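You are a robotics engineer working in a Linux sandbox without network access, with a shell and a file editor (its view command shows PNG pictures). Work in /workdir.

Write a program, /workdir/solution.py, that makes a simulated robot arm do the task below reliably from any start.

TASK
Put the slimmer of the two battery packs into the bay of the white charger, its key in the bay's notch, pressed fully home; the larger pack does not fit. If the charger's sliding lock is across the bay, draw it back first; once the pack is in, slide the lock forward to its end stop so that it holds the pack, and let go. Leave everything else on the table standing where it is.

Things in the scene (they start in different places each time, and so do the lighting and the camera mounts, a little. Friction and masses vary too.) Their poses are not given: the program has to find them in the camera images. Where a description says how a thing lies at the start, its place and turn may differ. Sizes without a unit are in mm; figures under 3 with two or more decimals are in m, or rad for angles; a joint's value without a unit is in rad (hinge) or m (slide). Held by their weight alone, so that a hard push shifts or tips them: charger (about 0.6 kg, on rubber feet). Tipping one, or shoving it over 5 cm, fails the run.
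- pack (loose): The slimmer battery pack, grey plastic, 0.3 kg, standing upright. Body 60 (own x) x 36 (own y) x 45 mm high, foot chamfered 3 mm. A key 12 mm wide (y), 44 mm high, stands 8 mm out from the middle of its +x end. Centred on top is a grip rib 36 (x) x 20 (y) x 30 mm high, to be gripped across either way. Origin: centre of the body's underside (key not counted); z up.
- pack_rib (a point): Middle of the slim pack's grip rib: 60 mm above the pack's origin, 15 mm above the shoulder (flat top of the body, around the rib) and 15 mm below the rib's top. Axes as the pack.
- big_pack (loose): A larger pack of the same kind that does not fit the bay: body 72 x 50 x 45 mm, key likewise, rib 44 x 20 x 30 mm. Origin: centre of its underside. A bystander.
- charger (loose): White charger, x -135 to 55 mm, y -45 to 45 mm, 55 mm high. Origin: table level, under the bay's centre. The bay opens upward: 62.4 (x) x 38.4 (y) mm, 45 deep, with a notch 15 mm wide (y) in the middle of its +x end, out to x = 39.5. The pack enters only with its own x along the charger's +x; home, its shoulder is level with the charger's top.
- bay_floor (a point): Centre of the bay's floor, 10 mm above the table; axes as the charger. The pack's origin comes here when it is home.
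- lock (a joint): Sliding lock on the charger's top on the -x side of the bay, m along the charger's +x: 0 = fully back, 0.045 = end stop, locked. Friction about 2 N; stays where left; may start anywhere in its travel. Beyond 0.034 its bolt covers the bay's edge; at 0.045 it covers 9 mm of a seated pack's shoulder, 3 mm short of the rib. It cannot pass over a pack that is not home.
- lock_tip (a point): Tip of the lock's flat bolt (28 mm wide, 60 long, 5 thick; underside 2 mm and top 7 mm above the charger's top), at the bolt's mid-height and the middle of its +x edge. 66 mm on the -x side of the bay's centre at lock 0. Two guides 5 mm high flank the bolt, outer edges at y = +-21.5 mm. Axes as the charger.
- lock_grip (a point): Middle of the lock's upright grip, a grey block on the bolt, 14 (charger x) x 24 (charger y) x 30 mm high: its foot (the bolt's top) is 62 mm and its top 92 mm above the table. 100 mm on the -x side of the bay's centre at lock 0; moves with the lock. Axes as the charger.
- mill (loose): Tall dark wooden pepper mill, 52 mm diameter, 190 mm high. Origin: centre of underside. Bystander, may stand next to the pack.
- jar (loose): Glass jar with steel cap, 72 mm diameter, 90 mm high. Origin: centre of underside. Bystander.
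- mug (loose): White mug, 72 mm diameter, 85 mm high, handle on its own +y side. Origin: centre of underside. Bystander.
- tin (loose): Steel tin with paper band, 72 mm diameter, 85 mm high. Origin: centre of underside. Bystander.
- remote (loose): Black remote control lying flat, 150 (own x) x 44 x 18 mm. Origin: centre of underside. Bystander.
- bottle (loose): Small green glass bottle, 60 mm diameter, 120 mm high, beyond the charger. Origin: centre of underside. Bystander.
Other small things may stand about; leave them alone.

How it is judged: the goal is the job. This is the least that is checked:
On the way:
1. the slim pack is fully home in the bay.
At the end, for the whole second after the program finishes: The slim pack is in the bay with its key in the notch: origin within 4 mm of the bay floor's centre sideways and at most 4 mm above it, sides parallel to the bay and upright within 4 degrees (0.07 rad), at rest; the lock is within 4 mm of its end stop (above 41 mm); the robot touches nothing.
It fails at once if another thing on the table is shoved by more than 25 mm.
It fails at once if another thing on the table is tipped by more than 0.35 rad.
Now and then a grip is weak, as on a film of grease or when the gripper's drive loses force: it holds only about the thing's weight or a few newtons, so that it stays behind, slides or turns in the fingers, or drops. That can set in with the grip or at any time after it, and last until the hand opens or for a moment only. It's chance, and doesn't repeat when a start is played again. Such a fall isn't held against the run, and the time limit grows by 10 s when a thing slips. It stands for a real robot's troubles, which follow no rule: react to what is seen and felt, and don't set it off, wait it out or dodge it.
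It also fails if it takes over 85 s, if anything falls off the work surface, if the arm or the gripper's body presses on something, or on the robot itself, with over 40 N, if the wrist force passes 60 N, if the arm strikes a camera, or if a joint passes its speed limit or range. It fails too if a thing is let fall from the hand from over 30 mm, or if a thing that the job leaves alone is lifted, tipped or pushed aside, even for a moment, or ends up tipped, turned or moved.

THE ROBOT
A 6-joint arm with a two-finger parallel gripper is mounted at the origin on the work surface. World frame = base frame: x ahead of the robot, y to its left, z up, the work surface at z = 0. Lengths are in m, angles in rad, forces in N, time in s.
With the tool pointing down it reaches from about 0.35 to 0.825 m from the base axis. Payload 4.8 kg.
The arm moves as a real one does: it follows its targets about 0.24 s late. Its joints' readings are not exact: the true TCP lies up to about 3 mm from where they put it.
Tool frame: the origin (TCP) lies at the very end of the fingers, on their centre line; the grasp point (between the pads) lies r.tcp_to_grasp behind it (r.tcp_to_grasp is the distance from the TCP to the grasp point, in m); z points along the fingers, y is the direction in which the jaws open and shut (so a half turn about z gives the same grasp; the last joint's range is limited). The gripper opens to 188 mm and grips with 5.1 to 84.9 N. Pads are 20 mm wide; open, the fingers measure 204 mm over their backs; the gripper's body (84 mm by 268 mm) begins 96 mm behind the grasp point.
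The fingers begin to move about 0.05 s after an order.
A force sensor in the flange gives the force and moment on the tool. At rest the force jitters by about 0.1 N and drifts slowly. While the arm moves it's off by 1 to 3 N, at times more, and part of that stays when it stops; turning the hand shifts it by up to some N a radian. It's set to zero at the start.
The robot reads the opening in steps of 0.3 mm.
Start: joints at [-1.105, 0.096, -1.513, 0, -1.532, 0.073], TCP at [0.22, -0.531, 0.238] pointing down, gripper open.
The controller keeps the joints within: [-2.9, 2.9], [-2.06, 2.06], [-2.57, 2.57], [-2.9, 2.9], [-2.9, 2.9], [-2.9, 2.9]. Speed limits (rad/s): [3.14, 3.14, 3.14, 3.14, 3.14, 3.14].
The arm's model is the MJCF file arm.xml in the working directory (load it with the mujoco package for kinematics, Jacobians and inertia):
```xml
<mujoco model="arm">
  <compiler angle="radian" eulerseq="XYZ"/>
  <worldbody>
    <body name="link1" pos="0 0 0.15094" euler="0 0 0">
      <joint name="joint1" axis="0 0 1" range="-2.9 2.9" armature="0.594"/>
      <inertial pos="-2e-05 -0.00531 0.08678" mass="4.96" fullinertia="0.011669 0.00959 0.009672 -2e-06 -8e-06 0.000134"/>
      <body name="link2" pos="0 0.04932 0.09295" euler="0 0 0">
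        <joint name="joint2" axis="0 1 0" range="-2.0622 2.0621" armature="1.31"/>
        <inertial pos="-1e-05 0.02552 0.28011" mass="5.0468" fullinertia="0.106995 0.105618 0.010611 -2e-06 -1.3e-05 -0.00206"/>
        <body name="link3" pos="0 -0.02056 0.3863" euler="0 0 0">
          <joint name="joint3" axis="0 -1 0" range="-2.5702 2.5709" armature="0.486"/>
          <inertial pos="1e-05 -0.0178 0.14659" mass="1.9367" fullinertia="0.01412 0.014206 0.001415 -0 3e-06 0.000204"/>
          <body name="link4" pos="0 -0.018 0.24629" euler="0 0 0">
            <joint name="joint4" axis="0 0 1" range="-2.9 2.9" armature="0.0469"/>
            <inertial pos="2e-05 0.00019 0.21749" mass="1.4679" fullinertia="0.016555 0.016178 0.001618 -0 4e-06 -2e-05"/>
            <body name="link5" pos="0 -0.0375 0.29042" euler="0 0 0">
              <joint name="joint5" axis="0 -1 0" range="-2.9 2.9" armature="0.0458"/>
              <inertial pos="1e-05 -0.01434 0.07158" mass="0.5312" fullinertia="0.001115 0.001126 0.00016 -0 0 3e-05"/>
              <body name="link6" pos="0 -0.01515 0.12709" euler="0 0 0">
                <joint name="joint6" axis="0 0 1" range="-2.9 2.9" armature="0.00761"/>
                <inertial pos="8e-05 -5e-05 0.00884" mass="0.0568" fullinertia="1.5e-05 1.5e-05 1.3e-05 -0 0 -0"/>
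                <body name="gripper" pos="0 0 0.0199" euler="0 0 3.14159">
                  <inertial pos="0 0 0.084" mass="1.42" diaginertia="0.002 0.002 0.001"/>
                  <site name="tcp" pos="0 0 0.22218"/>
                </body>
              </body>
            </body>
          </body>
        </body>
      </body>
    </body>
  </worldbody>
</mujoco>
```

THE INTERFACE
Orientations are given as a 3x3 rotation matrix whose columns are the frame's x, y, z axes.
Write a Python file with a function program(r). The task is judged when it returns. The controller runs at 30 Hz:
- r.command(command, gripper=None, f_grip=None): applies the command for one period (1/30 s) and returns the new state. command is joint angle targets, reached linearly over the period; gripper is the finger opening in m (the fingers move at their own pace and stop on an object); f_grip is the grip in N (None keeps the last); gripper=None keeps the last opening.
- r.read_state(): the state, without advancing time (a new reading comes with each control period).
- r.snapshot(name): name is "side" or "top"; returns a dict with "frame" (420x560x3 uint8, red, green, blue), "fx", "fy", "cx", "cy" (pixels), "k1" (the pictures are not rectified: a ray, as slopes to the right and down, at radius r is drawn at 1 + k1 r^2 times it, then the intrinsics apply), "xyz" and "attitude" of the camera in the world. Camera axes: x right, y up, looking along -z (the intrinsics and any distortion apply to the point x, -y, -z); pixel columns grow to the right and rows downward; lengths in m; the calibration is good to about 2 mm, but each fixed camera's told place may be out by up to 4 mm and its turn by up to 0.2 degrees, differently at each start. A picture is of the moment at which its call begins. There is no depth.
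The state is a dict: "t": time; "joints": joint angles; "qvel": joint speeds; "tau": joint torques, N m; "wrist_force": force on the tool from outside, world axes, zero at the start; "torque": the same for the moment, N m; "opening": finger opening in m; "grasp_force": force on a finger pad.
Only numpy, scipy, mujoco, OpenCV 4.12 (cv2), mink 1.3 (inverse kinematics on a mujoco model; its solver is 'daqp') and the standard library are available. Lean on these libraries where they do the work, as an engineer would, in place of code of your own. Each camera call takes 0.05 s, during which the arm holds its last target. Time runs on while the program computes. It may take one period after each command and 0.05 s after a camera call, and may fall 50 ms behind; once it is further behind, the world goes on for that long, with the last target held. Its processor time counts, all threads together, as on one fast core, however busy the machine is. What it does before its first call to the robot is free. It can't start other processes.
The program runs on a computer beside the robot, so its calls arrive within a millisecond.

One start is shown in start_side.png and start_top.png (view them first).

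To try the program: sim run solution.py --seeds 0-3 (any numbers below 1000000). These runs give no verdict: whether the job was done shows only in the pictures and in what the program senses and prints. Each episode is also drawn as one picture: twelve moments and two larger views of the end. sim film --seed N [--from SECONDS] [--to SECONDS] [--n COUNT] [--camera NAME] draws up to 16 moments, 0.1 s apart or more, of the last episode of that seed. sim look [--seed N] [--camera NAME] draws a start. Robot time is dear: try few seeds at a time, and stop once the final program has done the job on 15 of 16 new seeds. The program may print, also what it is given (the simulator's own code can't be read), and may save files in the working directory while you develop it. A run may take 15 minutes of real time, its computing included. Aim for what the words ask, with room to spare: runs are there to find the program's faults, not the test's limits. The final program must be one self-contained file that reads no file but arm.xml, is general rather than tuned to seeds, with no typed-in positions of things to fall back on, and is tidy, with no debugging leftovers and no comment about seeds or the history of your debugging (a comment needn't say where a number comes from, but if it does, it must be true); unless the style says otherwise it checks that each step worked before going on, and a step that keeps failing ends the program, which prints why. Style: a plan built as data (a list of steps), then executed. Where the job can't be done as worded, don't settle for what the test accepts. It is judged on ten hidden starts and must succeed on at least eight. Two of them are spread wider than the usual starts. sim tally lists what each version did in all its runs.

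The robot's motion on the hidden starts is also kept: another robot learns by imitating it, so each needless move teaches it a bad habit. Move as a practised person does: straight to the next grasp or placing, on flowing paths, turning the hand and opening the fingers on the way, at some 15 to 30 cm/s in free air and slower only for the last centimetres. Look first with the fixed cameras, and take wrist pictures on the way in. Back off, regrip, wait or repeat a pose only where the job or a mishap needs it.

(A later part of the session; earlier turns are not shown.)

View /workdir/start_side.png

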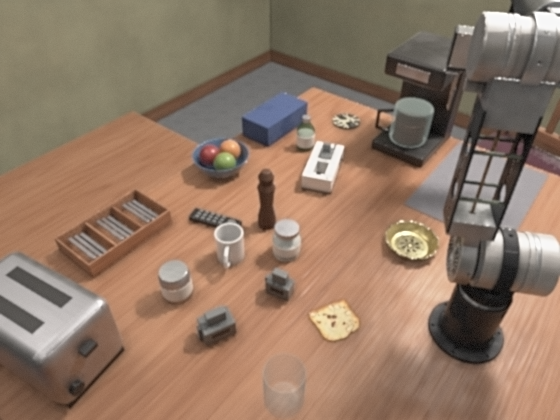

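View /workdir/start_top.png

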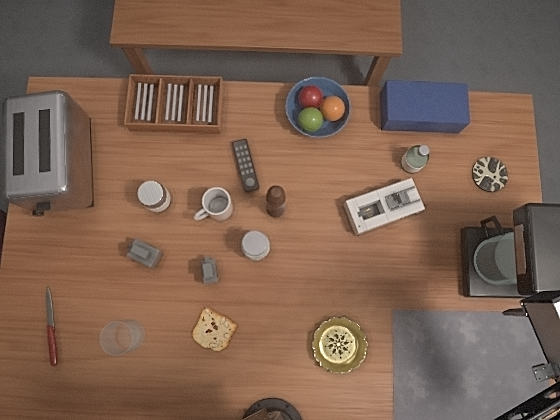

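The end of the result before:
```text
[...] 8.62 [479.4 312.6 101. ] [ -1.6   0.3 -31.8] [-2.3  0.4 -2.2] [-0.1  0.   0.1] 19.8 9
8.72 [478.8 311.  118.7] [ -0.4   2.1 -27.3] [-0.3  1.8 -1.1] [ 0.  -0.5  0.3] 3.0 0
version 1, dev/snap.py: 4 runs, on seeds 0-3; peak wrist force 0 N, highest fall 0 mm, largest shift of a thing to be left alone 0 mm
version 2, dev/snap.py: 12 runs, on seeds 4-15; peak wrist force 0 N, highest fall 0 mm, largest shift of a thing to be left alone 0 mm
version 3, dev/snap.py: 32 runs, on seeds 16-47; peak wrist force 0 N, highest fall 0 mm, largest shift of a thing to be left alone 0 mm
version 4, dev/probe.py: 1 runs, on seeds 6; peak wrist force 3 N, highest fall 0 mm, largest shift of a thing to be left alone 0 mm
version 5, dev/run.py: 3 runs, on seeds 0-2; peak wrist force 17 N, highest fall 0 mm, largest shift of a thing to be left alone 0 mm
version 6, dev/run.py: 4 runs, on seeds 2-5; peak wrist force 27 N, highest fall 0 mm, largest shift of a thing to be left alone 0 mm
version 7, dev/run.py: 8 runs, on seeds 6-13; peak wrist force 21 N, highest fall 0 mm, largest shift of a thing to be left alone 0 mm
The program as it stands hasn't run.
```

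```bash
cd /workdir; cat > dev/ih3.py <<'E'
from ih import *
def setup(s,i,mask='f'):
    log,shots,end=load(s); side=View(Fake(shot=shots[1][2]),'side'); n,st,d,J=shots[i]; view=View(Fake(shot=d),'side')
    j=Job(Fake(s)); j.survey()
    a=Arm(Fake(0)); a.robot.set(st); hand=a.measured(); off=(J['charger_seen']-J['charger'])*(X+Y); e=compose(hand,J['held'])+off
    w=float(J['rib_width'])/2
    H=hand+off
    if mask=='f': hid=[to_world(at_heights(rectangle(-.014,.014,k*(w-.001),k*(w+.011)),-.002,.1),H) for k in(-1,1)]
    else: hid=[to_world(at_heights(rectangle(-0.020, 0.020, -0.020, 0.020), 0.050, 0.12),e)]
    back=redrawn(side,CHARGER,j.charger_seen,J['charger_seen'])
    los=(view.eye-e[:3])[:2]; los/=np.linalg.norm(los)
    return view,e,hid,back,make_pose(los),make_pose([-los[1],los[0]]),J,hand,log,shots
if __name__=='__main__':
  rows=[]
  for s in (0,1,2,3,4,5,7,8,9,10,13):
    row=[]
    for i in ((2,3) if s>5 else (2,)):
      for mask in 'f':
        view,e,hid,back,D,L,J,hand,log,shots=setup(s,i,mask)
        P=Patch(view,SLIM.placed(e),8,hid,back)
        ds=np.arange(-14,15,2); ls=np.arange(-8,9,1.)
        C=np.array([[P.compare(SLIM,e+MM*(d*D+l*L)) for l in ls] for d in ds]); k=np.unravel_index(C.argmin(),C.shape); p=e+MM*(ds[k[0]]*D+ls[k[1]]*L)
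        flip=P.fit(SLIM,p+np.pi*YAW,ON_TABLE[:2],5)[0]-C.min()
        truth=''
        if len(shots)>(4 if s>5 else 3):
            a=Arm(Fake(0)); a.robot.set(shots[-1][1]); t=(J['charger']-compose(a.measured(),J['held']))*(X+Y); truth=f'truth {t@D*1e3:.1f} {t@L*1e3:.1f}'
        print(s,i,mask,ds[k[0]],ls[k[1]],truth,f'flip {flip:.0f} min {C.min():.0f}',(C.min(1)-C.min()).round().astype(int))
        row.append(show(P,SLIM,p,200))
    if s>5 or s==1: rows.append(np.hstack(row*(3-len(row))))
  cv2.imwrite('pics/z.png',np.vstack(rows))
E
OMP_NUM_THREADS=1 python dev/ih3.py
```

View /workdir/pics/z.png

```text
0 2 f 2 2.0  flip 11 min 104 [ 88  84  73  62  49  33  18   4   0   8  23  49  78 110 132]
1 2 f 2 1.0  flip 14 min 104 [13 13 10  8  6  4  4  0  0  1  1  2  2  3  5]
2 2 f 2 -3.0 truth 0.4 -3.6 flip 21 min 242 [ 61  62  51  43  33  20   8   1   0  11  28  56  82 102 119]
3 2 f -14 0.0 truth -9.0 -0.8 flip 20 min 182 [ 0  1  6  6 11 12 19 22 29 33 45 51 65 71 83]
4 2 f 2 1.0 truth 4.2 0.9 flip 15 min 291 [ 79  72  70  60  47  31  17   9   0   3  16  43  83 115 147]
5 2 f 2 3.0 truth 0.8 1.5 flip 10 min 118 [86 76 69 59 43 26 14  3  0  4 13 34 53 73 88]
7 2 f -4 0.0 truth -2.4 -1.3 flip 43 min 129 [ 58  41  27  14   3   0   4  19  40  65 100 119 130 146 155]
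7 3 f -2 -1.0 truth -2.4 -1.3 flip 47 min 149 [113  89  63  42  20   9   0   8  20  46  70  94 115 128 141]
8 2 f -8 7.0  flip 30 min 202 [ 31  11   9   0  10  29  44  73 104 122 146 161 167 155 147]
8 3 f -14 6.0  flip 9 min 183 [ 0  1  3 10 20 32 43 50 58 64 67 72 74 76 84]
9 2 f 6 -4.0  flip 15 min 106 [41 38 36 32 31 28 23 18  9  4  0  3  6 14 22]
9 3 f 2 -6.0  flip 6 min 101 [21 17 16 12  7  4  2  0  0  3  9 19 23 34 42]
10 2 f 4 2.0 truth 2.2 3.5 flip -1 min 90 [71 66 59 50 40 30 18 10  0  0  5 19 37 57 83]
10 3 f 4 3.0 truth 2.2 3.5 flip 2 min 70 [ 62  62  57  50  39  30  16   7   2   0  11  30  53  81 105]
13 2 f 2 -3.0 truth 3.0 -3.1 flip 28 min 186 [ 52  44  38  30  25  17  11   4   0  14  24  54  78 105 136]
13 3 f 2 -2.0 truth 3.0 -3.0 flip 29 min 103 [94 85 75 63 48 37 20  6  0  4 14 30 53 71 86]
```

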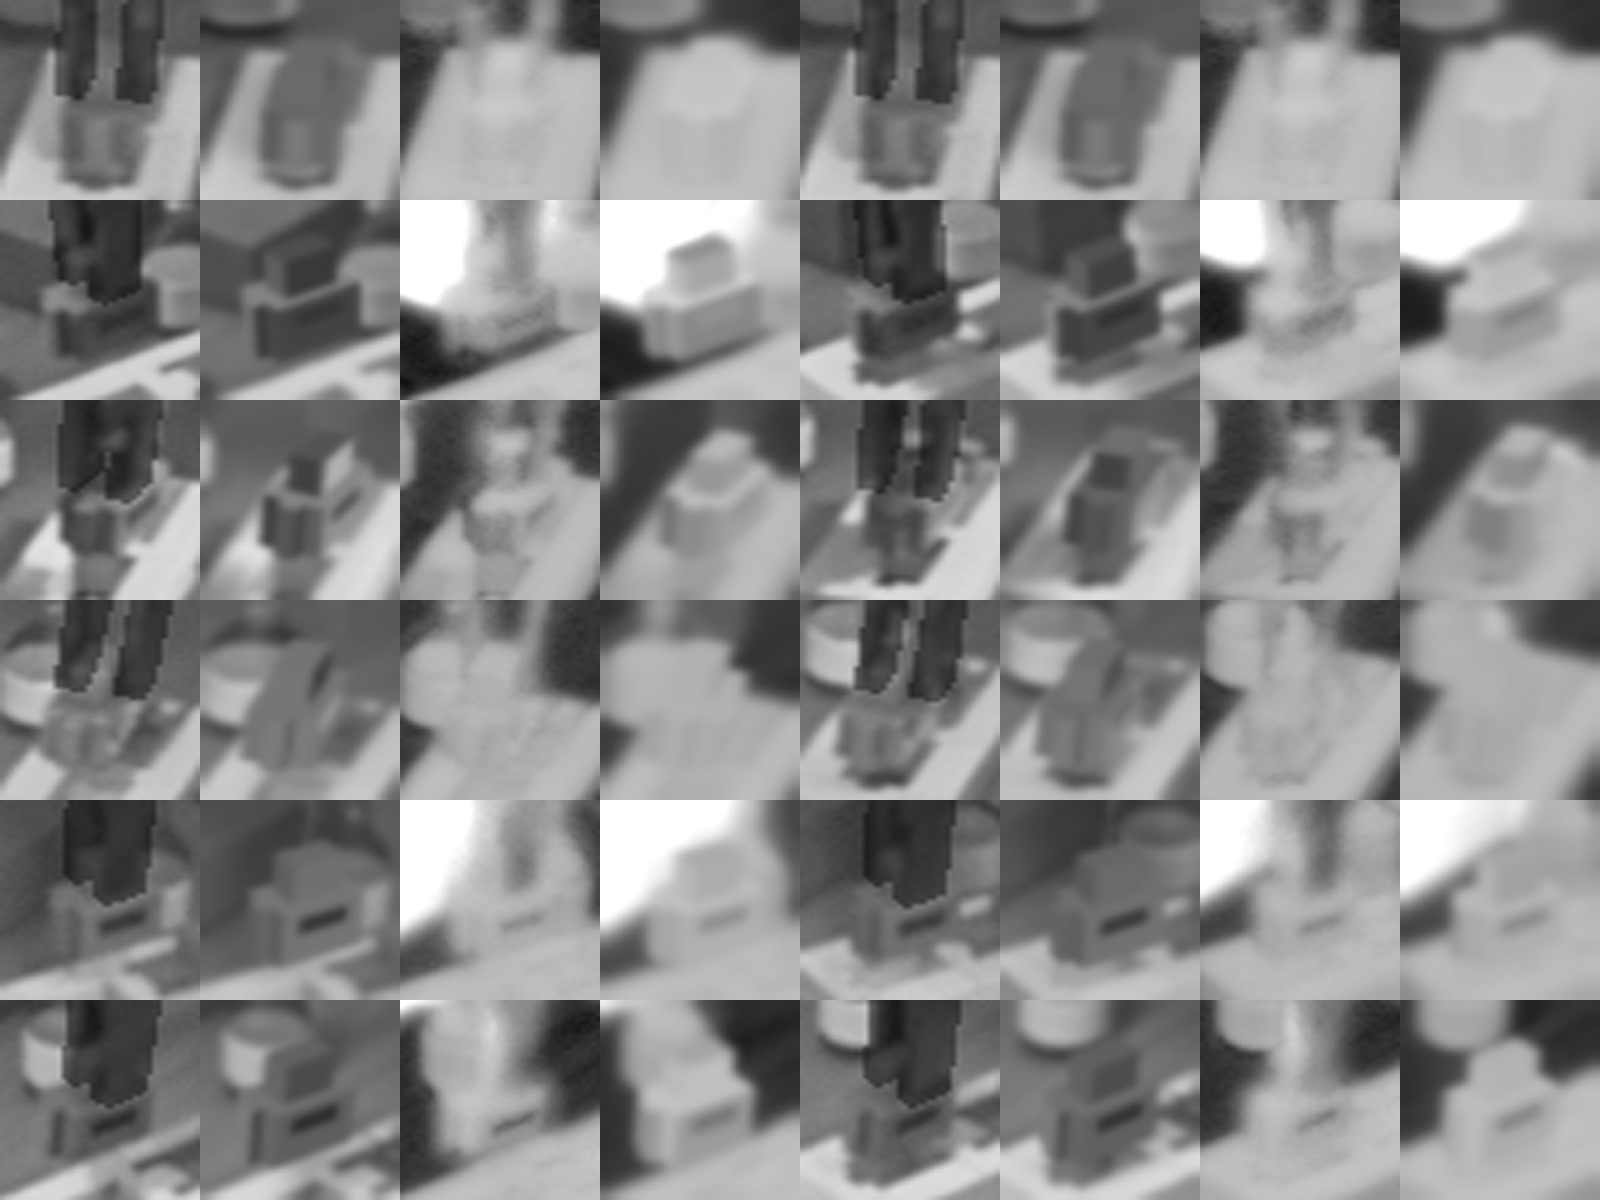

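```bash
cd /workdir; python - <<'E'
s=open('solution.py').read()
def rep(a,b,n=1):
    global s
    assert s.count(a)>=1,a
    s=s.replace(a,b)
rep('''class PackLost(Mishap):
    """The pack is no longer between the fingers."""
''','''class WeakGrip(Mishap):
    """The fingers have lost their force, but still have the pack."""


class PackStayed(Mishap):
    """The fingers came away without the pack."""


class PackLost(Mishap):
    """The pack is not where it was thought to be."""


class KeyReversed(Mishap):
    """The held pack's key points the other way."""


class OnTheRim(Mishap):
    """The pack has met the rim of the bay."""


class BadHold(Mishap):
    """The pack will not go in as it is held."""


class NotHome(Mishap):
    """The pack is in the bay, but not known to be fully down."""


class LockNotBack(Mishap):
    """The lock's rear stop was not felt where it should be."""
''')
rep('''    angles = Rotation.from_matrix(matrix).as_euler("ZYX")
''','''    with warnings.catch_warnings(action="ignore"):  # a pack lying on its end is in gimbal lock, harmlessly
        angles = Rotation.from_matrix(matrix).as_euler("ZYX")
''')
rep("from collections import","import warnings\nfrom collections import")
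rep('''def make_pose(xy, z=0.0, yaw=0.0, pitch=0.0):
    return np.array([*xy, z, yaw, pitch, 0, 0])''','''def make_pose(xy, z=0.0, yaw=0.0, pitch=0.0, roll=0.0):
    return np.array([*xy, z, yaw, pitch, roll, 0])''')
rep('''def to_world(''','''def distance(a, b, axes=3):
    return np.linalg.norm(a[:axes] - b[:axes])


def to_world(''')
rep('''    """Flat faces of unknown colours, in layers that are drawn one over the other."""

    def __init__(self, fixed, sliding=()):''','''    """Flat faces of unknown colours, in layers that are drawn one over the other.

    from_below: the layers' ranks for an eye that is below the pack's shoulder.
    """

    def __init__(self, fixed, sliding=(), from_below=None):''')
rep('''        self.points = np.vstack([face''','''        self.layers_from_below = self.layers if from_below is None else np.take(from_below, self.layers)
        self.points = np.vstack([face''')
rep('''    return Shape([*prism(keyed(hx, hy, hx + 0.008, 0.006), 0.001, PACK_HEIGHT), labels,
                  *prism(rectangle(-rib_hx, rib_hx, -0.010, 0.010), PACK_HEIGHT, RIB_TOP)])''','''    outline, rib = keyed(hx, hy, hx + 0.008, 0.006), rectangle(-rib_hx, rib_hx, -0.010, 0.010)
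    foot = [Face(at_heights(outline, 0.001), [0, 0, -1])]
    return Shape([*prism(outline, 0.001, PACK_HEIGHT), labels, foot, *prism(rib, PACK_HEIGHT, RIB_TOP)],
                 from_below=[2, 3, 4, 5, 0, 1])''')
rep('''        to_eye = (self.view.eye - pose[:3]) @ rotation(pose) - shape.centres
''','''        eye = (self.view.eye - pose[:3]) @ rotation(pose)
        to_eye, layers = eye - shape.centres, shape.layers if eye[2] > PACK_HEIGHT else shape.layers_from_below
''')
rep("axis=1), shape.layers))","axis=1), layers))")
rep("0.057, 0.062), *prism(grip, 0.062, 0.092)])","0.057, BOLT_TOP),\n                          *prism(grip, BOLT_TOP, LOCK_GRIP_TOP)])")
rep("LOCK_GRIP_HALF = 0.045, -0.100, 0.007","LOCK_GRIP_HALF, LOCK_GRIP_TOP = 0.045, -0.100, 0.007, 0.092")
rep("0.025), 0.092, 0.015","0.025), LOCK_GRIP_TOP, 0.015")
rep('''"""The standing slim pack's pose. shift: where the side camera puts things, less where the top one does."""''','''"""The standing slim pack's pose, and the weight of evidence for its key's direction.

    shift: where the side camera puts things, less where the top one does.
    """''')
rep("/ 1000, from_top))","/ 1000, from_top, abs(fits[0][0] - fits[1][0])))")
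rep("score, pose = max(found","score, pose, key_evidence = max(found")
rep('''standing on the table")
    return pose
''','''standing on the table")
    return pose, key_evidence


def find_fallen_pack(top, side, shift, before, first_place, charger, near):
    """The pose, standing or lying, of the pack-sized thing that is new since the top view `before`."""
    was_bare = (before.plan(grey_things(before), 0.04) < 0.3) | (np.linalg.norm(GRID - first_place[:2], axis=-1) < 0.06)
    on_charger = distance_to_rectangle(charger, -0.135, 0.055, 0.045) < 0
    darker = on_charger & (top.plan(top.bright / before.bright, CHARGER_TOP) < 0.75)
    new = np.uint8((top.plan(grey_things(top), 0.04) > 0.5) & (was_bare | darker))
    _, _, stats, centroids = cv2.connectedComponentsWithStats(cv2.morphologyEx(new, cv2.MORPH_OPEN, np.ones((3, 3))))
    cells = [tuple(np.int32(np.round(c[::-1]))) for c, area in zip(centroids, stats[:, -1] * CELL ** 2) if 0.0007 < area < 0.007]
    if not cells:
        raise Mishap("the fallen pack is not to be seen")
    cell = min(cells, key=lambda c: distance(GRID[c], near, 2))
    ground = CHARGER_TOP if on_charger[cell] else 0
    room = at_heights(GRID[cell] + rectangle(-1, 1, -1, 1) * 0.05, ground, ground + 0.06)
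    above, aslant = Patch(top, room, 2), Patch(side, room + shift[:3], 2)
    fits, quarter = [], np.pi / 2
    for pitch, roll in ((0, 0), (0, quarter), (0, -quarter), (-quarter, 0), (quarter, 0)):
        guesses = []
        for yaw in np.arange(-12, 12) * np.pi / 12:
            points = SLIM.placed(make_pose((0, 0), 0, yaw, pitch, roll))
            body = to_world(np.array([0, 0, 0.03]), make_pose((0, 0), 0, yaw, pitch, roll))
            guess = make_pose(GRID[cell] - body[:2], ground - min(points[:, 2].min(), 0), yaw, pitch, roll)
            guesses.append(above.fit(SLIM, guess, 2 * np.array(ON_TABLE[:2]), 1))
        for _, guess in sorted(guesses, key=lambda entry: entry[0])[:4]:
            mismatch, pose = above.fit(SLIM, guess, ON_TABLE, 8)
            fits.append((mismatch + aslant.fit(SLIM, pose + shift, ON_TABLE[:2], 3)[0], pose))
    return lowest(fits)[1]
''')
rep('''GRIPPER_UNDERSIDE = np.vstack([at_heights(list(product((-0.042, 0, 0.042), np.linspace(-0.134, 0.134, 9))), FINGER_LENGTH),
                               [[-0.060, 0, 0.12]]])''','''GRIPPER_BODY = np.vstack([at_heights(list(product((-0.042, 0, 0.042), np.linspace(-0.134, 0.134, 9))), FINGER_LENGTH),
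                          at_heights(list(product((-0.030, 0.030), np.linspace(-0.134, 0.134, 7))), 0.16, 0.21),
                          [[-0.060, 0, 0.12]]])''')
s=s.replace("GRIPPER_UNDERSIDE","GRIPPER_BODY")
rep("Points under the gripper's body, on the fingers and on the held pack's foot.","Points on the gripper's body, on the fingers and on the held pack.")
rep("(-0.018, 0.018))), 0), held))","(-0.018, 0.018))), 0, PACK_HEIGHT), held))")
rep('''np.maximum(distance[cells[..., 0], cells[..., 1]], points[..., 2] - height).min(1) - margin
                for distance, height''','''np.maximum(plan[cells[..., 0], cells[..., 1]], points[..., 2] - height).min(1) - margin
                for plan, height''')
rep('''    def crowding(self''','''    def free_place(self, near):
        """The spot nearest to `near` with room for the pack and the hand."""
        room = [plan - (0.07 if height < 0.15 else 0.17) for plan, height, _ in self.kinds.values()]
        radius = np.linalg.norm(GRID, axis=-1)
        free = (np.min(room, 0) > 0) & (GRID[..., 0] > self.INNER_REACH) & (radius < self.OUTER_REACH - 0.08)
        return GRID[np.unravel_index((np.linalg.norm(GRID - near[:2], axis=-1) + ~free).argmin(), free.shape)]

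    def crowding(self''')
s=s[:s.index('# ---------------------------------------------------------------- the arm')]+'''# ---------------------------------------------------------------- the arm

def wrist_angle(pose):
    return np.arctan2(pose[1], pose[0]) - pose[3]


def laps(pose):
    """The pose with each number of whole turns that the wrist's range allows."""
    return [turned for k in range(-2, 3) if abs(wrist_angle(turned := pose + 2 * np.pi * k * YAW)) < 2.72]


class Arm:
    """Follows hand poses, leading the drives to take back part of their lag."""
    DOWN = np.diag([1.0, -1.0, -1.0])
    LEAD, FLANGE = 0.10, 0.222

    def __init__(self, robot):
        self.model = mink.Configuration(mujoco.MjModel.from_xml_path("arm.xml"))
        self.limits = self.model.model.jnt_range[:, 1] - 0.04
        self.task = mink.FrameTask("tcp", "site", position_cost=1.0, orientation_cost=0.3)
        self.robot, self.state = robot, robot.read_state()
        self.joints, self.opening, self.grip = self.state["joints"], self.state["opening"], None
        self.wrenches = deque([np.zeros(6)] * 12, maxlen=12)
        self.target = self.measured()
        self.velocity = np.zeros_like(self.target)

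    def pose_at(self, joints):
        self.model.update(joints)
        tcp = self.model.get_transform_frame_to_world("tcp", "site")
        return pose_from(tcp.translation(), tcp.rotation().as_matrix() @ self.DOWN, joints[0] - joints[5])

    def joints_for(self, pose, near, rounds=2):
        self.model.update(near)
        turn = mink.SO3.from_matrix(rotation(pose) @ self.DOWN)
        self.task.set_target(mink.SE3.from_rotation_and_translation(turn, pose[:3]))
        for _ in range(rounds):
            self.model.integrate_inplace(mink.solve_ik(self.model, [self.task], 1.0, "daqp", 1e-6), 1.0)
        return self.model.q

    def can_reach(self, pose):
        near = np.array([np.arctan2(pose[1], pose[0]), 0.3, -1.6, 0, -1.3, wrist_angle(pose)])
        joints = self.joints_for(pose, near, 10)
        return all(abs(joints) < self.limits - 0.03) and distance(self.pose_at(joints), pose, 6) < 0.002

    def measured(self):
        return self.pose_at(self.robot.read_state()["joints"])

    def wrench(self, ticks, ago=0):
        return np.mean(list(self.wrenches)[::-1][ago:ago + ticks], 0)

    def force(self, ticks, ago=0):
        return self.wrench(ticks, ago)[:3]

    def step(self, pose):
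        """Aim at the pose for one period."""
        elapsed = self.robot.read_state()["t"] - self.state["t"] + PERIOD
        joints = self.joints_for(pose, self.joints)
        command = np.clip(joints + self.LEAD * (joints - self.joints) / elapsed, -self.limits, self.limits)
        self.joints, self.velocity, self.target = joints, (pose - self.target) / elapsed, pose
        self.state = self.robot.command(command, self.opening, self.grip)
        self.wrenches.append(np.r_[self.state["wrist_force"], self.state["torque"]])

    def follow(self, path, watch=None, speed=0.30):
        """Run along the path, calling `watch` each period; a mishap that it raises brakes the arm."""
        poses, begun, tick = timed(path, speed), self.robot.read_state()["t"], 0
        while tick < len(poses) - 1:
            tick = min(tick + 3, round((self.robot.read_state()["t"] - begun) / PERIOD) + 1, len(poses) - 1)
            self.step(poses[tick])
            if self.force(1)[2] - self.force(4, ago=6)[2] > 12 and self.velocity[2] < 0:
                self.step(self.measured())
                raise PackLost("the hand came down on something")
            try:
                if watch:
                    watch()
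            except Mishap:
                for _ in range(4):
                    self.step(self.target + 0.55 * PERIOD * self.velocity)
                raise

    def line(self, goal, watch=None, speed=0.15):
        self.follow(np.linspace(self.target, goal, 21), watch, speed)

    def hold(self, until, longest):
        """Stay until the condition is met; tells whether it was."""
        for _ in range(round(longest / PERIOD)):
            if until():
                return True
            self.step(self.target)
        return until()

    def settle(self, tolerance, longest):
        self.hold(lambda: distance(self.measured(), self.target) < tolerance, longest)

    def touch_down(self, lowest_z, force, speed):
        """Go down until something bears this force, or to the lowest height. Returns the height reached."""
        resting = self.force(4)
        while self.target[2] > lowest_z and (self.force(2) - resting)[2] < force:
            self.step(self.target - min(speed * PERIOD, self.target[2] - lowest_z + 1e-6) * Z)
        self.step(self.target + 0.5 * (self.measured() - self.target) * Z * (self.target[2] > lowest_z))
        self.settle(0.002, 0.15)
        return self.measured()[2]

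    def open_to(self, opening):
        self.opening = opening
        if not self.hold(lambda: self.state["opening"] > opening - 0.008, 0.8):
            raise Mishap("the fingers do not open")


# ---------------------------------------------------------------- the job

class Job:
    """What is known about the scene, and the steps that change it.

    `charger` is in the frame of the arm's joint readings, `charger_seen` in that of the side camera.
    """
    TIP_CLEARANCE, HOVER, GRIP = 0.005, 0.020, 45.0
    LOCK_IN_THE_WAY, FINGER_GAP = 0.028, 0.007
    BEARING_FORCE, STOP_FORCE, SEATING_FORCE = 12.0, 5.0, 14.0
    SIDE_CAMERA_SHARE = 0.35

    def __init__(self, robot):
        self.robot, self.arm = robot, Arm(robot)
        self.held = self.leave_by = None

    # ----- looking

    def survey(self):
        self.first_top, side = View(self.robot, "top"), View(self.robot, "side")
        from_top, self.charger_seen = find_charger(self.first_top, side)
        self.first_scene = side, CHARGER, self.charger_seen.copy()
        self.shift = (self.charger_seen - from_top) * (X + Y)
        self.first_place, self.key_evidence = find_pack(self.first_top, side, self.shift)
        self.charger, self.pack = (pose + self.SIDE_CAMERA_SHARE * self.shift for pose in (from_top, self.first_place))
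        self.mill = find_mill(self.first_top, side)
        self.obstacles = Obstacles(self.first_top, self.mill, self.pack, self.charger)

    def side_offset(self):
        return (self.charger_seen - self.charger) * (X + Y)

    def occluders(self, view, hand, target):
        """The bodies that may hide the target from the side camera: fingers, gripper and a nearer mill."""
        gap, hand = self.arm.state["opening"] / 2, hand + self.side_offset()
        parts = [at_heights(rectangle(-0.014, 0.014, k * (gap - 0.001), k * (gap + 0.011)), -0.002, FINGER_LENGTH) for k in (-1, 1)]
        bodies = [to_world(points, hand) for points in (*parts, GRIPPER_BODY)]
        if distance(self.mill, view.eye, 2) < distance(target, view.eye, 2):
            bodies.append(at_heights(self.mill + rectangle(-1, 1, -1, 1) * 0.9 * MILL_RADIUS, 0, MILL_HEIGHT))
        return bodies

    def sight_charger(self, view, hidden):
        """Follow any shift of the charger since it was last seen."""
        patch = Patch(view, CHARGER.placed(self.charger_seen), hidden=hidden)
        _, seen = patch.fit(CHARGER, self.charger_seen, CHARGER_STEPS[:3], 5)
        moved = seen - self.charger_seen
        self.charger, self.charger_seen = self.charger + moved * (X + Y + (abs(moved[3]) > 0.025) * YAW), seen
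        return patch

    def sight_held_pack(self, with_charger):
        """Improve the side camera's offset and the pack's place along the pads from one picture."""
        hand, view = self.arm.measured(), View(self.robot, "side")
        pack = compose(hand, self.held) + self.side_offset()
        hidden = self.occluders(view, hand, pack)
        if with_charger:
            self.sight_charger(view, [BIG.placed(pack), *hidden])
        patch = Patch(view, SLIM.placed(pack), 8, hidden, redrawn(*self.first_scene, self.charger_seen))
        toward = make_pose((view.eye - pack[:3])[:2] / distance(view.eye, pack, 2))
        across = toward[0] * Y - toward[1] * X
        along_pads = (rotation(pack) @ self.along_pads[:3])[:2]
        drift = 0.004 * distance(pack, self.charger_seen)
        pack = pack + across * min(np.arange(-9, 10, 2) * MM, key=lambda s: patch.compare(SLIM, pack + s * across))
        for axis, shifts, noise in ((toward, np.arange(-14, 15, 2) * MM, 1.2 * MM), (across, np.arange(-3, 4) * MM, 0.7 * MM)):
            mismatch = np.array([patch.compare(SLIM, pack + s * axis) for s in shifts])
            surprise = (pack - compose(hand, self.held) - self.side_offset()) @ axis + shifts
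            pack = pack + axis * shifts[self.learn(np.r_[axis[:2], along_pads @ axis[:2]], surprise, mismatch, noise + drift)]
        turned = patch.fit(SLIM, compose(pack, np.pi * YAW), ON_TABLE[:2], 1)[0]
        self.key_evidence += turned - patch.compare(SLIM, pack)

    def learn(self, row, surprise, mismatch, noise):
        """Kalman update from a scan of the mismatch along one direction. Returns the likeliest entry."""
        gain = self.doubt @ row
        spread = row @ gain + noise ** 2
        cost = np.minimum(mismatch - mismatch.min(), 60) / 5 + surprise ** 2 / spread / 2
        weight = np.exp(cost.min() - cost)
        mean = np.average(surprise, weights=weight)
        left = min(np.average((surprise - mean) ** 2, weights=weight), spread)
        change = gain * mean / spread
        self.doubt = self.doubt - np.outer(gain, gain) * (spread - left) / spread ** 2
        self.charger = self.charger - make_pose(change[:2])
        self.held = compose(self.held, change[2] * self.along_pads)
        return cost.argmin()

    # ----- moving

    def travel(self, goal, opening, watch=None):
        """Move the hand in one arc to the goal, setting the fingers once they are clear."""
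        arm, start = self.arm, self.arm.target
        self.obstacles.place_charger(self.charger)
        path = plan_path(start, goal, self.obstacles, hand_outline(max(opening, 0.03), self.held), self.leave_by)
        clear_at = 0 if self.leave_by is None else start[2] + 0.033
        self.leave_by = 0 * X

        def on_the_way():
            if arm.measured()[2] > clear_at:
                arm.opening = opening
            if watch:
                watch()
        arm.follow(path, on_the_way)

    def shut_fingers_pose(self, x_of, z, reach):
        """A clear pose over the charger's centre line; x_of(half the shut fingers' length along it) gives x."""
        options = []
        for quarter, pitch in product(range(4), (0, -0.25, 0.25)):
            half = FINGER_THICKNESS if quarter % 2 else PAD_HALF_WIDTH + 0.03 * abs(pitch)
            local = make_pose((x_of(half), 0), z + PAD_HALF_WIDTH * abs(pitch), quarter * np.pi / 2, pitch)
            for pose in laps(compose(self.charger, local)):
                crowding = self.obstacles.crowding(np.array([pose, pose + reach]), GRIPPER_BODY).max()
                options.append((abs(pose[3] - self.arm.target[3]) + 10 * abs(pitch) + 0.8 * crowding, pose))
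        return lowest(options)[1]

    def withdraw(self):
        self.arm.line(self.arm.target + 0.06 * Z + 2 * self.leave_by, speed=0.2)

    # ----- the lock

    def lock_in_the_way(self):
        return self.charger[6] > self.LOCK_IN_THE_WAY

    def slide_lock(self, end):
        """Slide the lock with shut fingers on its bolt, bearing down so that the charger does not slide instead.

        Returns by how much it fell short of the expected stroke and whether a stop was felt.
        """
        arm, direction, lock = self.arm, 1 if end else -1, self.charger[6]
        forward, stroke = direction * make_pose(rotation(self.charger)[:2, 0]), abs(end - lock)
        start = self.shut_fingers_pose(lambda half: LOCK_GRIP_X + lock - direction * (LOCK_GRIP_HALF + self.FINGER_GAP + half),
                                       BOLT_TOP, stroke * forward)
        self.travel(start + 0.002 * Z, 0.0)
        resting, speed, gone, bearing, stopped = arm.force(3), 0, 0, False, False
        deadline = arm.state["t"] + 6
        while not stopped and gone < stroke + self.FINGER_GAP + 0.008 and arm.state["t"] < deadline:
            force = arm.force(2) - resting
            bearing = bearing or force[2] > 0.4 * self.BEARING_FORCE
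            sinking = (0.0009 if bearing else 0.0018) * (self.BEARING_FORCE - force[2])
            if bearing:
                speed = min(speed + 0.3 * PERIOD, np.clip(5 * (stroke - gone), 0.018, 0.07))
            arm.step(arm.target + PERIOD * (speed * forward - sinking * Z))
            gone = (arm.target - start) @ forward
            stopped = gone > 0.002 and -(arm.force(2) - resting) @ forward[:3] > self.STOP_FORCE
        short = stroke - (arm.measured() - start) @ forward
        self.leave_by = -0.008 * forward
        self.charger[6] = self.charger_seen[6] = end - direction * max(short, 0) * (short > 0.006)
        print("lock", short / MM, stopped)
        return short, stopped

    def draw_lock_back(self):
        short, stopped = self.slide_lock(0)
        if not stopped or short > 0.012:
            raise LockNotBack("the lock did not come to its rear stop")

    def slide_lock_forward(self):
        short, stopped = self.slide_lock(LOCK_TRAVEL)
        if not stopped or short > 0.006:
            raise NotHome("the lock did not come to its end stop")

    def look_at_lock(self):
        self.withdraw()
        self.leave_by = 0 * X
        hand, view = self.arm.measured(), View(self.robot, "side")
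        patch = self.sight_charger(view, self.occluders(view, hand, self.charger))
        self.charger[6] = self.charger_seen[6] = read_lock([(patch, self.charger_seen)])

    # ----- the pack

    def choose_grasp(self):
        """The hold on the rib that keeps clear at the pack and at the bay, with the least turning and leaning."""
        options, behind = [], self.robot.tcp_to_grasp
        for quarter, pitch in product(range(4), (0, -0.17, 0.17, -0.35, 0.35, -0.8, 0.8)):
            width = 0.036 if quarter % 2 else 0.020
            height = PACK_HEIGHT + self.TIP_CLEARANCE + behind * np.cos(pitch) + PAD_HALF_WIDTH * abs(np.sin(pitch))
            on_pack = compose(make_pose((0, 0), height, quarter * np.pi / 2, pitch), -behind * Z)
            grasp, home = compose(self.pack, on_pack), compose(self.charger + BAY_FLOOR * Z, on_pack)
            if rotation(grasp)[2, 2] < 0.65 or abs(grasp[5]) > 0.1:
                continue
            grasp[2] = max(grasp[2], self.TIP_CLEARANCE + PAD_HALF_WIDTH * abs(np.sin(grasp[4])))
            cost = 1.5 * (quarter % 2) + 6 * abs(pitch) + 30 * (abs(pitch) > 0.5)
            cost += 1.5 * self.obstacles.crowding(np.array([grasp, home]), hand_outline(width + 0.026)).sum()
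            options += [(cost + 0.3 * abs(a[3] - self.arm.target[3]) + 0.6 * abs(b[3] - a[3]), a, b, width)
                        for a, b in product(laps(grasp), laps(home))]
        for _, grasp, home, width in sorted(options, key=lambda option: option[0]):
            if self.arm.can_reach(grasp) and self.arm.can_reach(home):
                return grasp, width
        raise Mishap("the pack cannot be reached as it lies")

    def reach_for_pack(self):
        grasp, self.rib_width = self.choose_grasp()
        self.travel(grasp, self.rib_width + 0.026)
        self.arm.settle(0.004, 0.4)

    def grip_pack(self):
        arm = self.arm
        arm.opening, arm.grip = 0.0, self.GRIP if rotation(self.pack)[2, 2] > 0.9 else 1.7 * self.GRIP
        arm.hold(lambda: arm.state["grasp_force"] > 0.7 * arm.grip or arm.state["opening"] < 0.005, 0.5)
        if abs(arm.state["opening"] - self.rib_width) > 0.004:
            raise PackLost(f"the fingers shut to {arm.state['opening'] / MM:.0f} mm, which is not the rib")
        self.held = compose(inverse(arm.measured()), self.pack)
        self.held[1] = 0  # the jaws centre the pack
        self.along_pads = X if self.rib_width < 0.03 else Y
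        self.doubt = np.diag([4 * MM, 4 * MM, 3.5 * MM]) ** 2
        self.rim_touches, self.nudge = 0, 0 * X

    def has_pack(self):
        return self.arm.state["opening"] > self.rib_width - 0.006

    def over_bay(self, height):
        """The hand pose that has the held pack's foot over the bay, at this height above the table."""
        poses = laps(compose(self.charger + self.nudge + height * Z, inverse(self.held)))
        if not poses:
            raise BadHold("the wrist cannot turn the pack's key to the notch")
        return min(poses, key=lambda pose: abs(pose[3] - self.arm.target[3]))

    def carry_pack(self):
        """Carry the pack to above the bay, minding the grip and taking pictures of it on the way."""
        arm, goal = self.arm, self.over_bay(CHARGER_TOP + self.HOVER)
        whole = distance(arm.target, goal)
        pictures = [left for left in (whole - 0.05, 0.14) if left > 0.10 and whole > 0.2] + [0.030]

        def watch():
            hand = arm.measured()
            if not self.has_pack():
                self.held = None
                if distance(hand, self.pack, 2) < 0.02:
                    raise PackStayed("the pack slipped out as it was lifted")
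                self.pack[:2] = hand[:2]
                raise PackLost("the pack was dropped")
            if arm.state["grasp_force"] < 0.5 * arm.grip and distance(hand, goal) > 0.05:
                raise WeakGrip(f"the grip fell to {arm.state['grasp_force']:.0f} N")
            if pictures and distance(hand, goal) < pictures[0]:
                pictures.pop(0)
                self.sight_held_pack(with_charger=not pictures)
                print("  seen", (self.over_bay(0) - goal)[:2] / MM, np.sqrt(np.diag(self.doubt)) / MM, self.key_evidence)
        self.travel(goal, 0.0, watch)
        if self.key_evidence < -10:
            self.held, self.key_evidence = compose(self.held, np.pi * YAW), 20 - self.key_evidence
            raise KeyReversed("the key is at the other end")

    def insert_pack(self):
        """Line up while sinking, ease past the rim yielding to side forces, and press until the floor bears."""
        arm, home, depth = self.arm, self.over_bay(BAY_FLOOR), CHARGER_TOP - BAY_FLOOR
        resting, speed, pressed, entering = arm.force(3), 0, 0, False
        deadline = arm.state["t"] + 8
        while pressed < 4 and arm.state["t"] < deadline and (above := arm.target[2] - home[2]) > -0.015:
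            if not self.has_pack():
                self.held = None
                raise NotHome("the pack slipped out over the bay")
            force, off = arm.force(2) - resting, distance(arm.measured(), home, 2)
            entering = entering or above < depth + 0.001 or force[2] > 4
            if entering:
                sideways = make_pose(0.0007 * (force[:2] - np.clip(force[:2], -2, 2)))
                wanted = 0.020 if above > depth - 0.006 else np.clip(6 * above, 0.016, 0.06)
            else:
                sideways = 7 * (home - arm.target) * (1 - Z)
                wanted = np.clip(5 * (above - depth), 0.018, 0.05) * (0.3 if off > 0.001 + 0.3 * (above - depth) else 1)
            speed = min(speed + 0.3 * PERIOD, wanted, 0.002 * (self.SEATING_FORCE - force[2]) if force[2] > 4 else 1)
            arm.step(arm.target + PERIOD * (sideways - speed * Z))
            pressed = pressed + 1 if force[2] > 0.7 * self.SEATING_FORCE else 0
        hand = arm.measured()
        above = hand[2] - home[2]
        print("inserted", (hand - home)[:3] / MM, force)
        if above > depth - 0.018:
            raise OnTheRim(f"the pack stopped {above / MM:.0f} mm above the floor")
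        self.charger[:2] = compose(hand, self.held)[:2]
        if above > 0.002 or pressed < 4:
            raise NotHome(f"the pack stopped {above / MM:.0f} mm above the floor")

    def let_go(self):
        self.arm.step(self.arm.target + 0.5 * (self.arm.measured() - self.arm.target) * Z)
        self.arm.open_to(self.rib_width + 0.014)
        self.held = None

    # ----- after a mishap

    def shift_off_the_rim(self):
        """Lift the pack off, and aim away from where the moment at the wrist says that it touched."""
        arm, hand, pressing = self.arm, self.arm.measured(), self.arm.wrench(3)
        foot = compose(hand, self.held)
        if foot[2] > CHARGER_TOP + 0.003:  # it hangs lower in the fingers than was thought
            foot[2] = CHARGER_TOP
            self.held = compose(inverse(hand), foot)
        arm.line(hand + (CHARGER_TOP + 0.004 - foot[2]) * Z)
        arm.hold(lambda: False, 0.2)
        self.rim_touches += 1
        if self.rim_touches > 3:
            raise BadHold("the pack keeps meeting the rim")
        force, moment = np.split(pressing - arm.wrench(3), 2)
        flange = to_world(arm.FLANGE * Z[:3], hand)
        lever = (CHARGER_TOP - flange[2]) * force[:2] + [-moment[1], moment[0]]
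        turn = rotation(self.charger)[:2, :2]
        overhang = turn @ ((flange[:2] + lever / max(force[2], 5) - foot[:2]) @ turn / [0.030, 0.018])
        to_pack = np.column_stack([np.eye(2), (rotation(foot) @ self.along_pads[:3])[:2]])
        away = -(to_pack @ self.doubt @ to_pack.T + self.rim_touches * MM ** 2 * np.eye(2)) @ overhang
        self.nudge = self.nudge + make_pose(0.005 * away / np.linalg.norm(away))
        print("overhang", overhang @ turn, "nudge", self.nudge[:2] @ turn / MM)

    def press_pack_home(self):
        """Press on the rib with shut fingers and feel how high it stands."""
        self.travel(self.shut_fingers_pose(lambda half: 0, CHARGER_TOP + RIB_TOP + 0.005, 0 * X), 0.0)
        rib_top = self.arm.target[2] - CHARGER_TOP - 0.005 + BAY_FLOOR
        above = self.arm.touch_down(rib_top - 0.012, 0.8 * self.SEATING_FORCE, 0.025) - rib_top
        if abs(above) > 0.005:
            self.pack = self.charger * (X + Y)
            raise PackLost(f"the pack's rib is {above / MM:.0f} mm from where it is when home")

    def set_pack_down(self):
        """Stand the pack back where it was or, once under way, on the nearest free spot."""
        arm = self.arm
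        if distance(arm.target, self.pack, 2) > 0.025:
            place = make_pose(self.obstacles.free_place(arm.target), yaw=compose(arm.target, self.held)[3])
            self.pack, self.leave_by = place, None if distance(arm.target, self.charger, 2) > 0.08 else 0 * X
            goal = min(laps(compose(place, inverse(self.held))), key=lambda pose: abs(pose[3] - arm.target[3]))

            def watch():
                if not self.has_pack():
                    self.held, self.pack[:2] = None, arm.measured()[:2]
                    raise PackLost("the pack was dropped")
            self.travel(goal + 0.02 * Z, 0.0, watch)
        goal = compose(self.pack, inverse(self.held))
        if not self.has_pack():
            self.held = None
            raise PackStayed("the pack slipped out")
        arm.line(arm.target + (goal - arm.target) * (X + Y) + min(goal[2] + 0.02 - arm.target[2], 0) * Z)
        arm.touch_down(goal[2], 8, 0.04)

    def glance_at_pack(self):
        """Correct the place of a pack that stayed behind, from the side camera."""
        self.arm.opening = self.rib_width + 0.026
        hand, view = self.arm.measured(), View(self.robot, "side")
        guess = self.pack + (1 - self.SIDE_CAMERA_SHARE) * self.shift
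        _, seen = Patch(view, BIG.placed(guess), 4, self.occluders(view, hand, guess)).fit(SLIM, guess, ON_TABLE, 10)
        if distance(seen, guess) > 0.012 or abs(seen[3] - guess[3]) > 0.3:
            raise PackLost("the pack has moved")
        self.pack = self.pack + 0.7 * (seen - guess)
        self.leave_by = None

    def find_pack_again(self):
        """Swing the arm out of both cameras' way and look."""
        arm = self.arm
        arm.open_to(min(arm.state["opening"] + 0.012, 0.1))
        bearing = max(np.arctan2(self.pack[1], self.pack[0]) - 0.75, -1.1)
        aside = make_pose(0.45 * np.array([np.cos(bearing), np.sin(bearing)]), 0.2)
        aside[3] = wrist_angle(aside) - np.clip(wrist_angle(arm.target), -2.6, 2.6)
        self.held = None
        self.travel(aside, 0.046)
        top, side = View(self.robot, "top"), View(self.robot, "side")
        self.pack = find_fallen_pack(top, side, self.shift, self.first_top, self.first_place, self.charger, self.pack)
        self.pack, self.key_evidence, self.leave_by = self.pack + self.SIDE_CAMERA_SHARE * self.shift, 20, None
        print("found", self.pack)


# ---------------------------------------------------------------- the plan

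Step = namedtuple("Step", "name action when", defaults=[None])
Remedy = namedtuple("Remedy", "steps resume_at tries")

SURVEY = Step("survey the table", Job.survey)
UNLOCK = Step("draw the lock back", Job.draw_lock_back, when=Job.lock_in_the_way)
REACH = Step("reach for the pack", Job.reach_for_pack)
GRIP = Step("grip the pack", Job.grip_pack)
CARRY = Step("carry the pack to the bay", Job.carry_pack)
INSERT = Step("insert the pack", Job.insert_pack)
LET_GO = Step("let go", Job.let_go, when=lambda job: job.held is not None)
LOCK_UP = Step("slide the lock forward", Job.slide_lock_forward)
WITHDRAW = Step("withdraw", Job.withdraw)
SET_DOWN = Step("set the pack down", Job.set_pack_down)
FIND = Step("find the pack again", Job.find_pack_again)

PLAN = [SURVEY, UNLOCK, REACH, GRIP, CARRY, INSERT, LET_GO, LOCK_UP, WITHDRAW]
REMEDIES = {
    WeakGrip: Remedy([SET_DOWN, LET_GO], GRIP, 4),
    PackStayed: Remedy([Step("look at the pack", Job.glance_at_pack)], REACH, 3),
    PackLost: Remedy([FIND], UNLOCK, 3),
    KeyReversed: Remedy([], CARRY, 2),
    OnTheRim: Remedy([Step("shift off the rim", Job.shift_off_the_rim)], INSERT, 10),
    BadHold: Remedy([SET_DOWN, LET_GO, FIND], UNLOCK, 2),
    NotHome: Remedy([LET_GO, Step("press the pack home", Job.press_pack_home)], LOCK_UP, 3),
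    LockNotBack: Remedy([Step("look at the lock", Job.look_at_lock)], UNLOCK, 2),
}


def program(r):
    job, to_do, mishaps = Job(r), list(PLAN), Counter()
    while to_do:
        step = to_do.pop(0)
        if step.when and not step.when(job):
            continue
        print(f"{r.read_state()['t']:5.1f} s: {step.name}")
        try:
            step.action(job)
        except Mishap as mishap:
            remedy = REMEDIES.get(type(mishap))
            mishaps[type(mishap)] += 1
            if remedy is None or mishaps[type(mishap)] > remedy.tries:
                print(f"Giving up at '{step.name}': {mishap}.")
                return
            print(f"         mishap: {mishap}")
            to_do = remedy.steps + PLAN[PLAN.index(remedy.resume_at):]
    print("Done: the pack is home and the lock is at its end stop.")
'''
open('solution.py','w').write(s)
E
cat > dev/p_home.py <<'E'
def _r(self):
    self.robot.snapshot('side'); Job.let_go(self)
PLAN[PLAN.index(LET_GO)]=LET_GO._replace(action=_r)
E
cat > dev/x.py <<'E'
from off import *
for s in range(48):
    j=Job(Fake(s)); j.survey(); t=time.process_time(); g,w=j.choose_grasp(); print(s,w,round(g[4],2),round(time.process_time()-t,3),round(float(j.key_evidence)),end=' | ')
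j=Job(Fake(1)); j.survey(); j.reach_for_pack(); j.robot.o=.02; j.arm.step(j.arm.target); j.grip_pack(); j.carry_pack()
E
OMP_NUM_THREADS=1 python dev/x.py && dev/go.sh 8-9 dev/p_home.py
```

```text
0 0.02 0.0 0.014 52 | 1 0.02 0.0 0.013 54 | 2 0.036 -0.35 0.014 90 | 3 0.036 0.0 0.014 75 | 4 0.02 0.0 0.014 56 | 5 0.02 0.0 0.013 79 | 6 0.02 0.0 0.013 145 | 7 0.02 0.0 0.013 59 | 8 0.02 0.0 0.013 60 | 9 0.02 0.0 0.013 75 | 10 0.02 0.0 0.013 77 | 11 0.02 0.0 0.013 88 | 12 0.02 0.0 0.013 79 | 13 0.02 0.0 0.013 112 | 14 0.02 0.0 0.013 212 | 15 0.02 0.0 0.013 73 | 16 0.036 0.0 0.013 72 | 17 0.02 0.0 0.013 73 | 18 0.02 0.0 0.013 48 | 19 0.02 0.0 0.013 100 | 20 0.02 0.0 0.013 115 | 21 0.036 0.0 0.013 112 | 22 0.02 0.17 0.013 107 | 23 0.02 0.0 0.013 77 | 24 0.02 0.0 0.013 100 | 25 0.02 0.0 0.013 35 | 26 0.02 0.0 0.013 115 | 27 0.02 0.0 0.013 54 | 28 0.02 -0.35 0.013 82 | 29 0.02 0.0 0.013 81 | 30 0.02 0.0 0.014 101 | 31 0.036 0.0 0.013 95 | 32 0.036 0.0 0.014 109 | 33 0.02 0.0 0.013 68 | 34 0.02 0.0 0.013 77 | 35 0.036 0.17 0.013 61 | 36 0.02 0.17 0.013 7 | 37 0.02 0.0 0.013 42 | 38 0.036 -0.17 0.013 98 | 39 0.02 0.0 0.013 22 | 40 0.02 0.0 0.013 89 | 41 0.02 0.0 0.014 51 | 42 0.02 0.0 0.013 68 | 43 0.036 0.0 0.014 42 | 44 0.02 -0.17 0.013 55 | 45 0.02 0.0 0.013 95 | 46 0.02 0.0 0.014 88 | 47 0.02 0.0 0.013 184 | 
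Traceback (most recent call last):
  File "/workdir/dev/x.py", line 4, in <module>
    j=Job(Fake(1)); j.survey(); j.reach_for_pack(); j.robot.o=.02; j.arm.step(j.arm.target); j.grip_pack(); j.carry_pack()
                                ~~~~~~~~~~~~~~~~^^
  File "/workdir/solution.py", line 841, in reach_for_pack
    self.travel(grasp, self.rib_width + 0.026)
    ~~~~~~~~~~~^^^^^^^^^^^^^^^^^^^^^^^^^^^^^^^
  File "/workdir/solution.py", line 752, in travel
    arm.follow(path, on_the_way)
    ~~~~~~~~~~^^^^^^^^^^^^^^^^^^
  File "/workdir/solution.py", line 614, in follow
    self.step(poses[tick])
    ~~~~~~~~~^^^^^^^^^^^^^
  File "/workdir/solution.py", line 607, in step
    self.wrenches.append(np.r_[self.state["wrist_force"], self.state["torque"]])
                                                          ~~~~~~~~~~^^^^^^^^^^
KeyError: 'torque'
```

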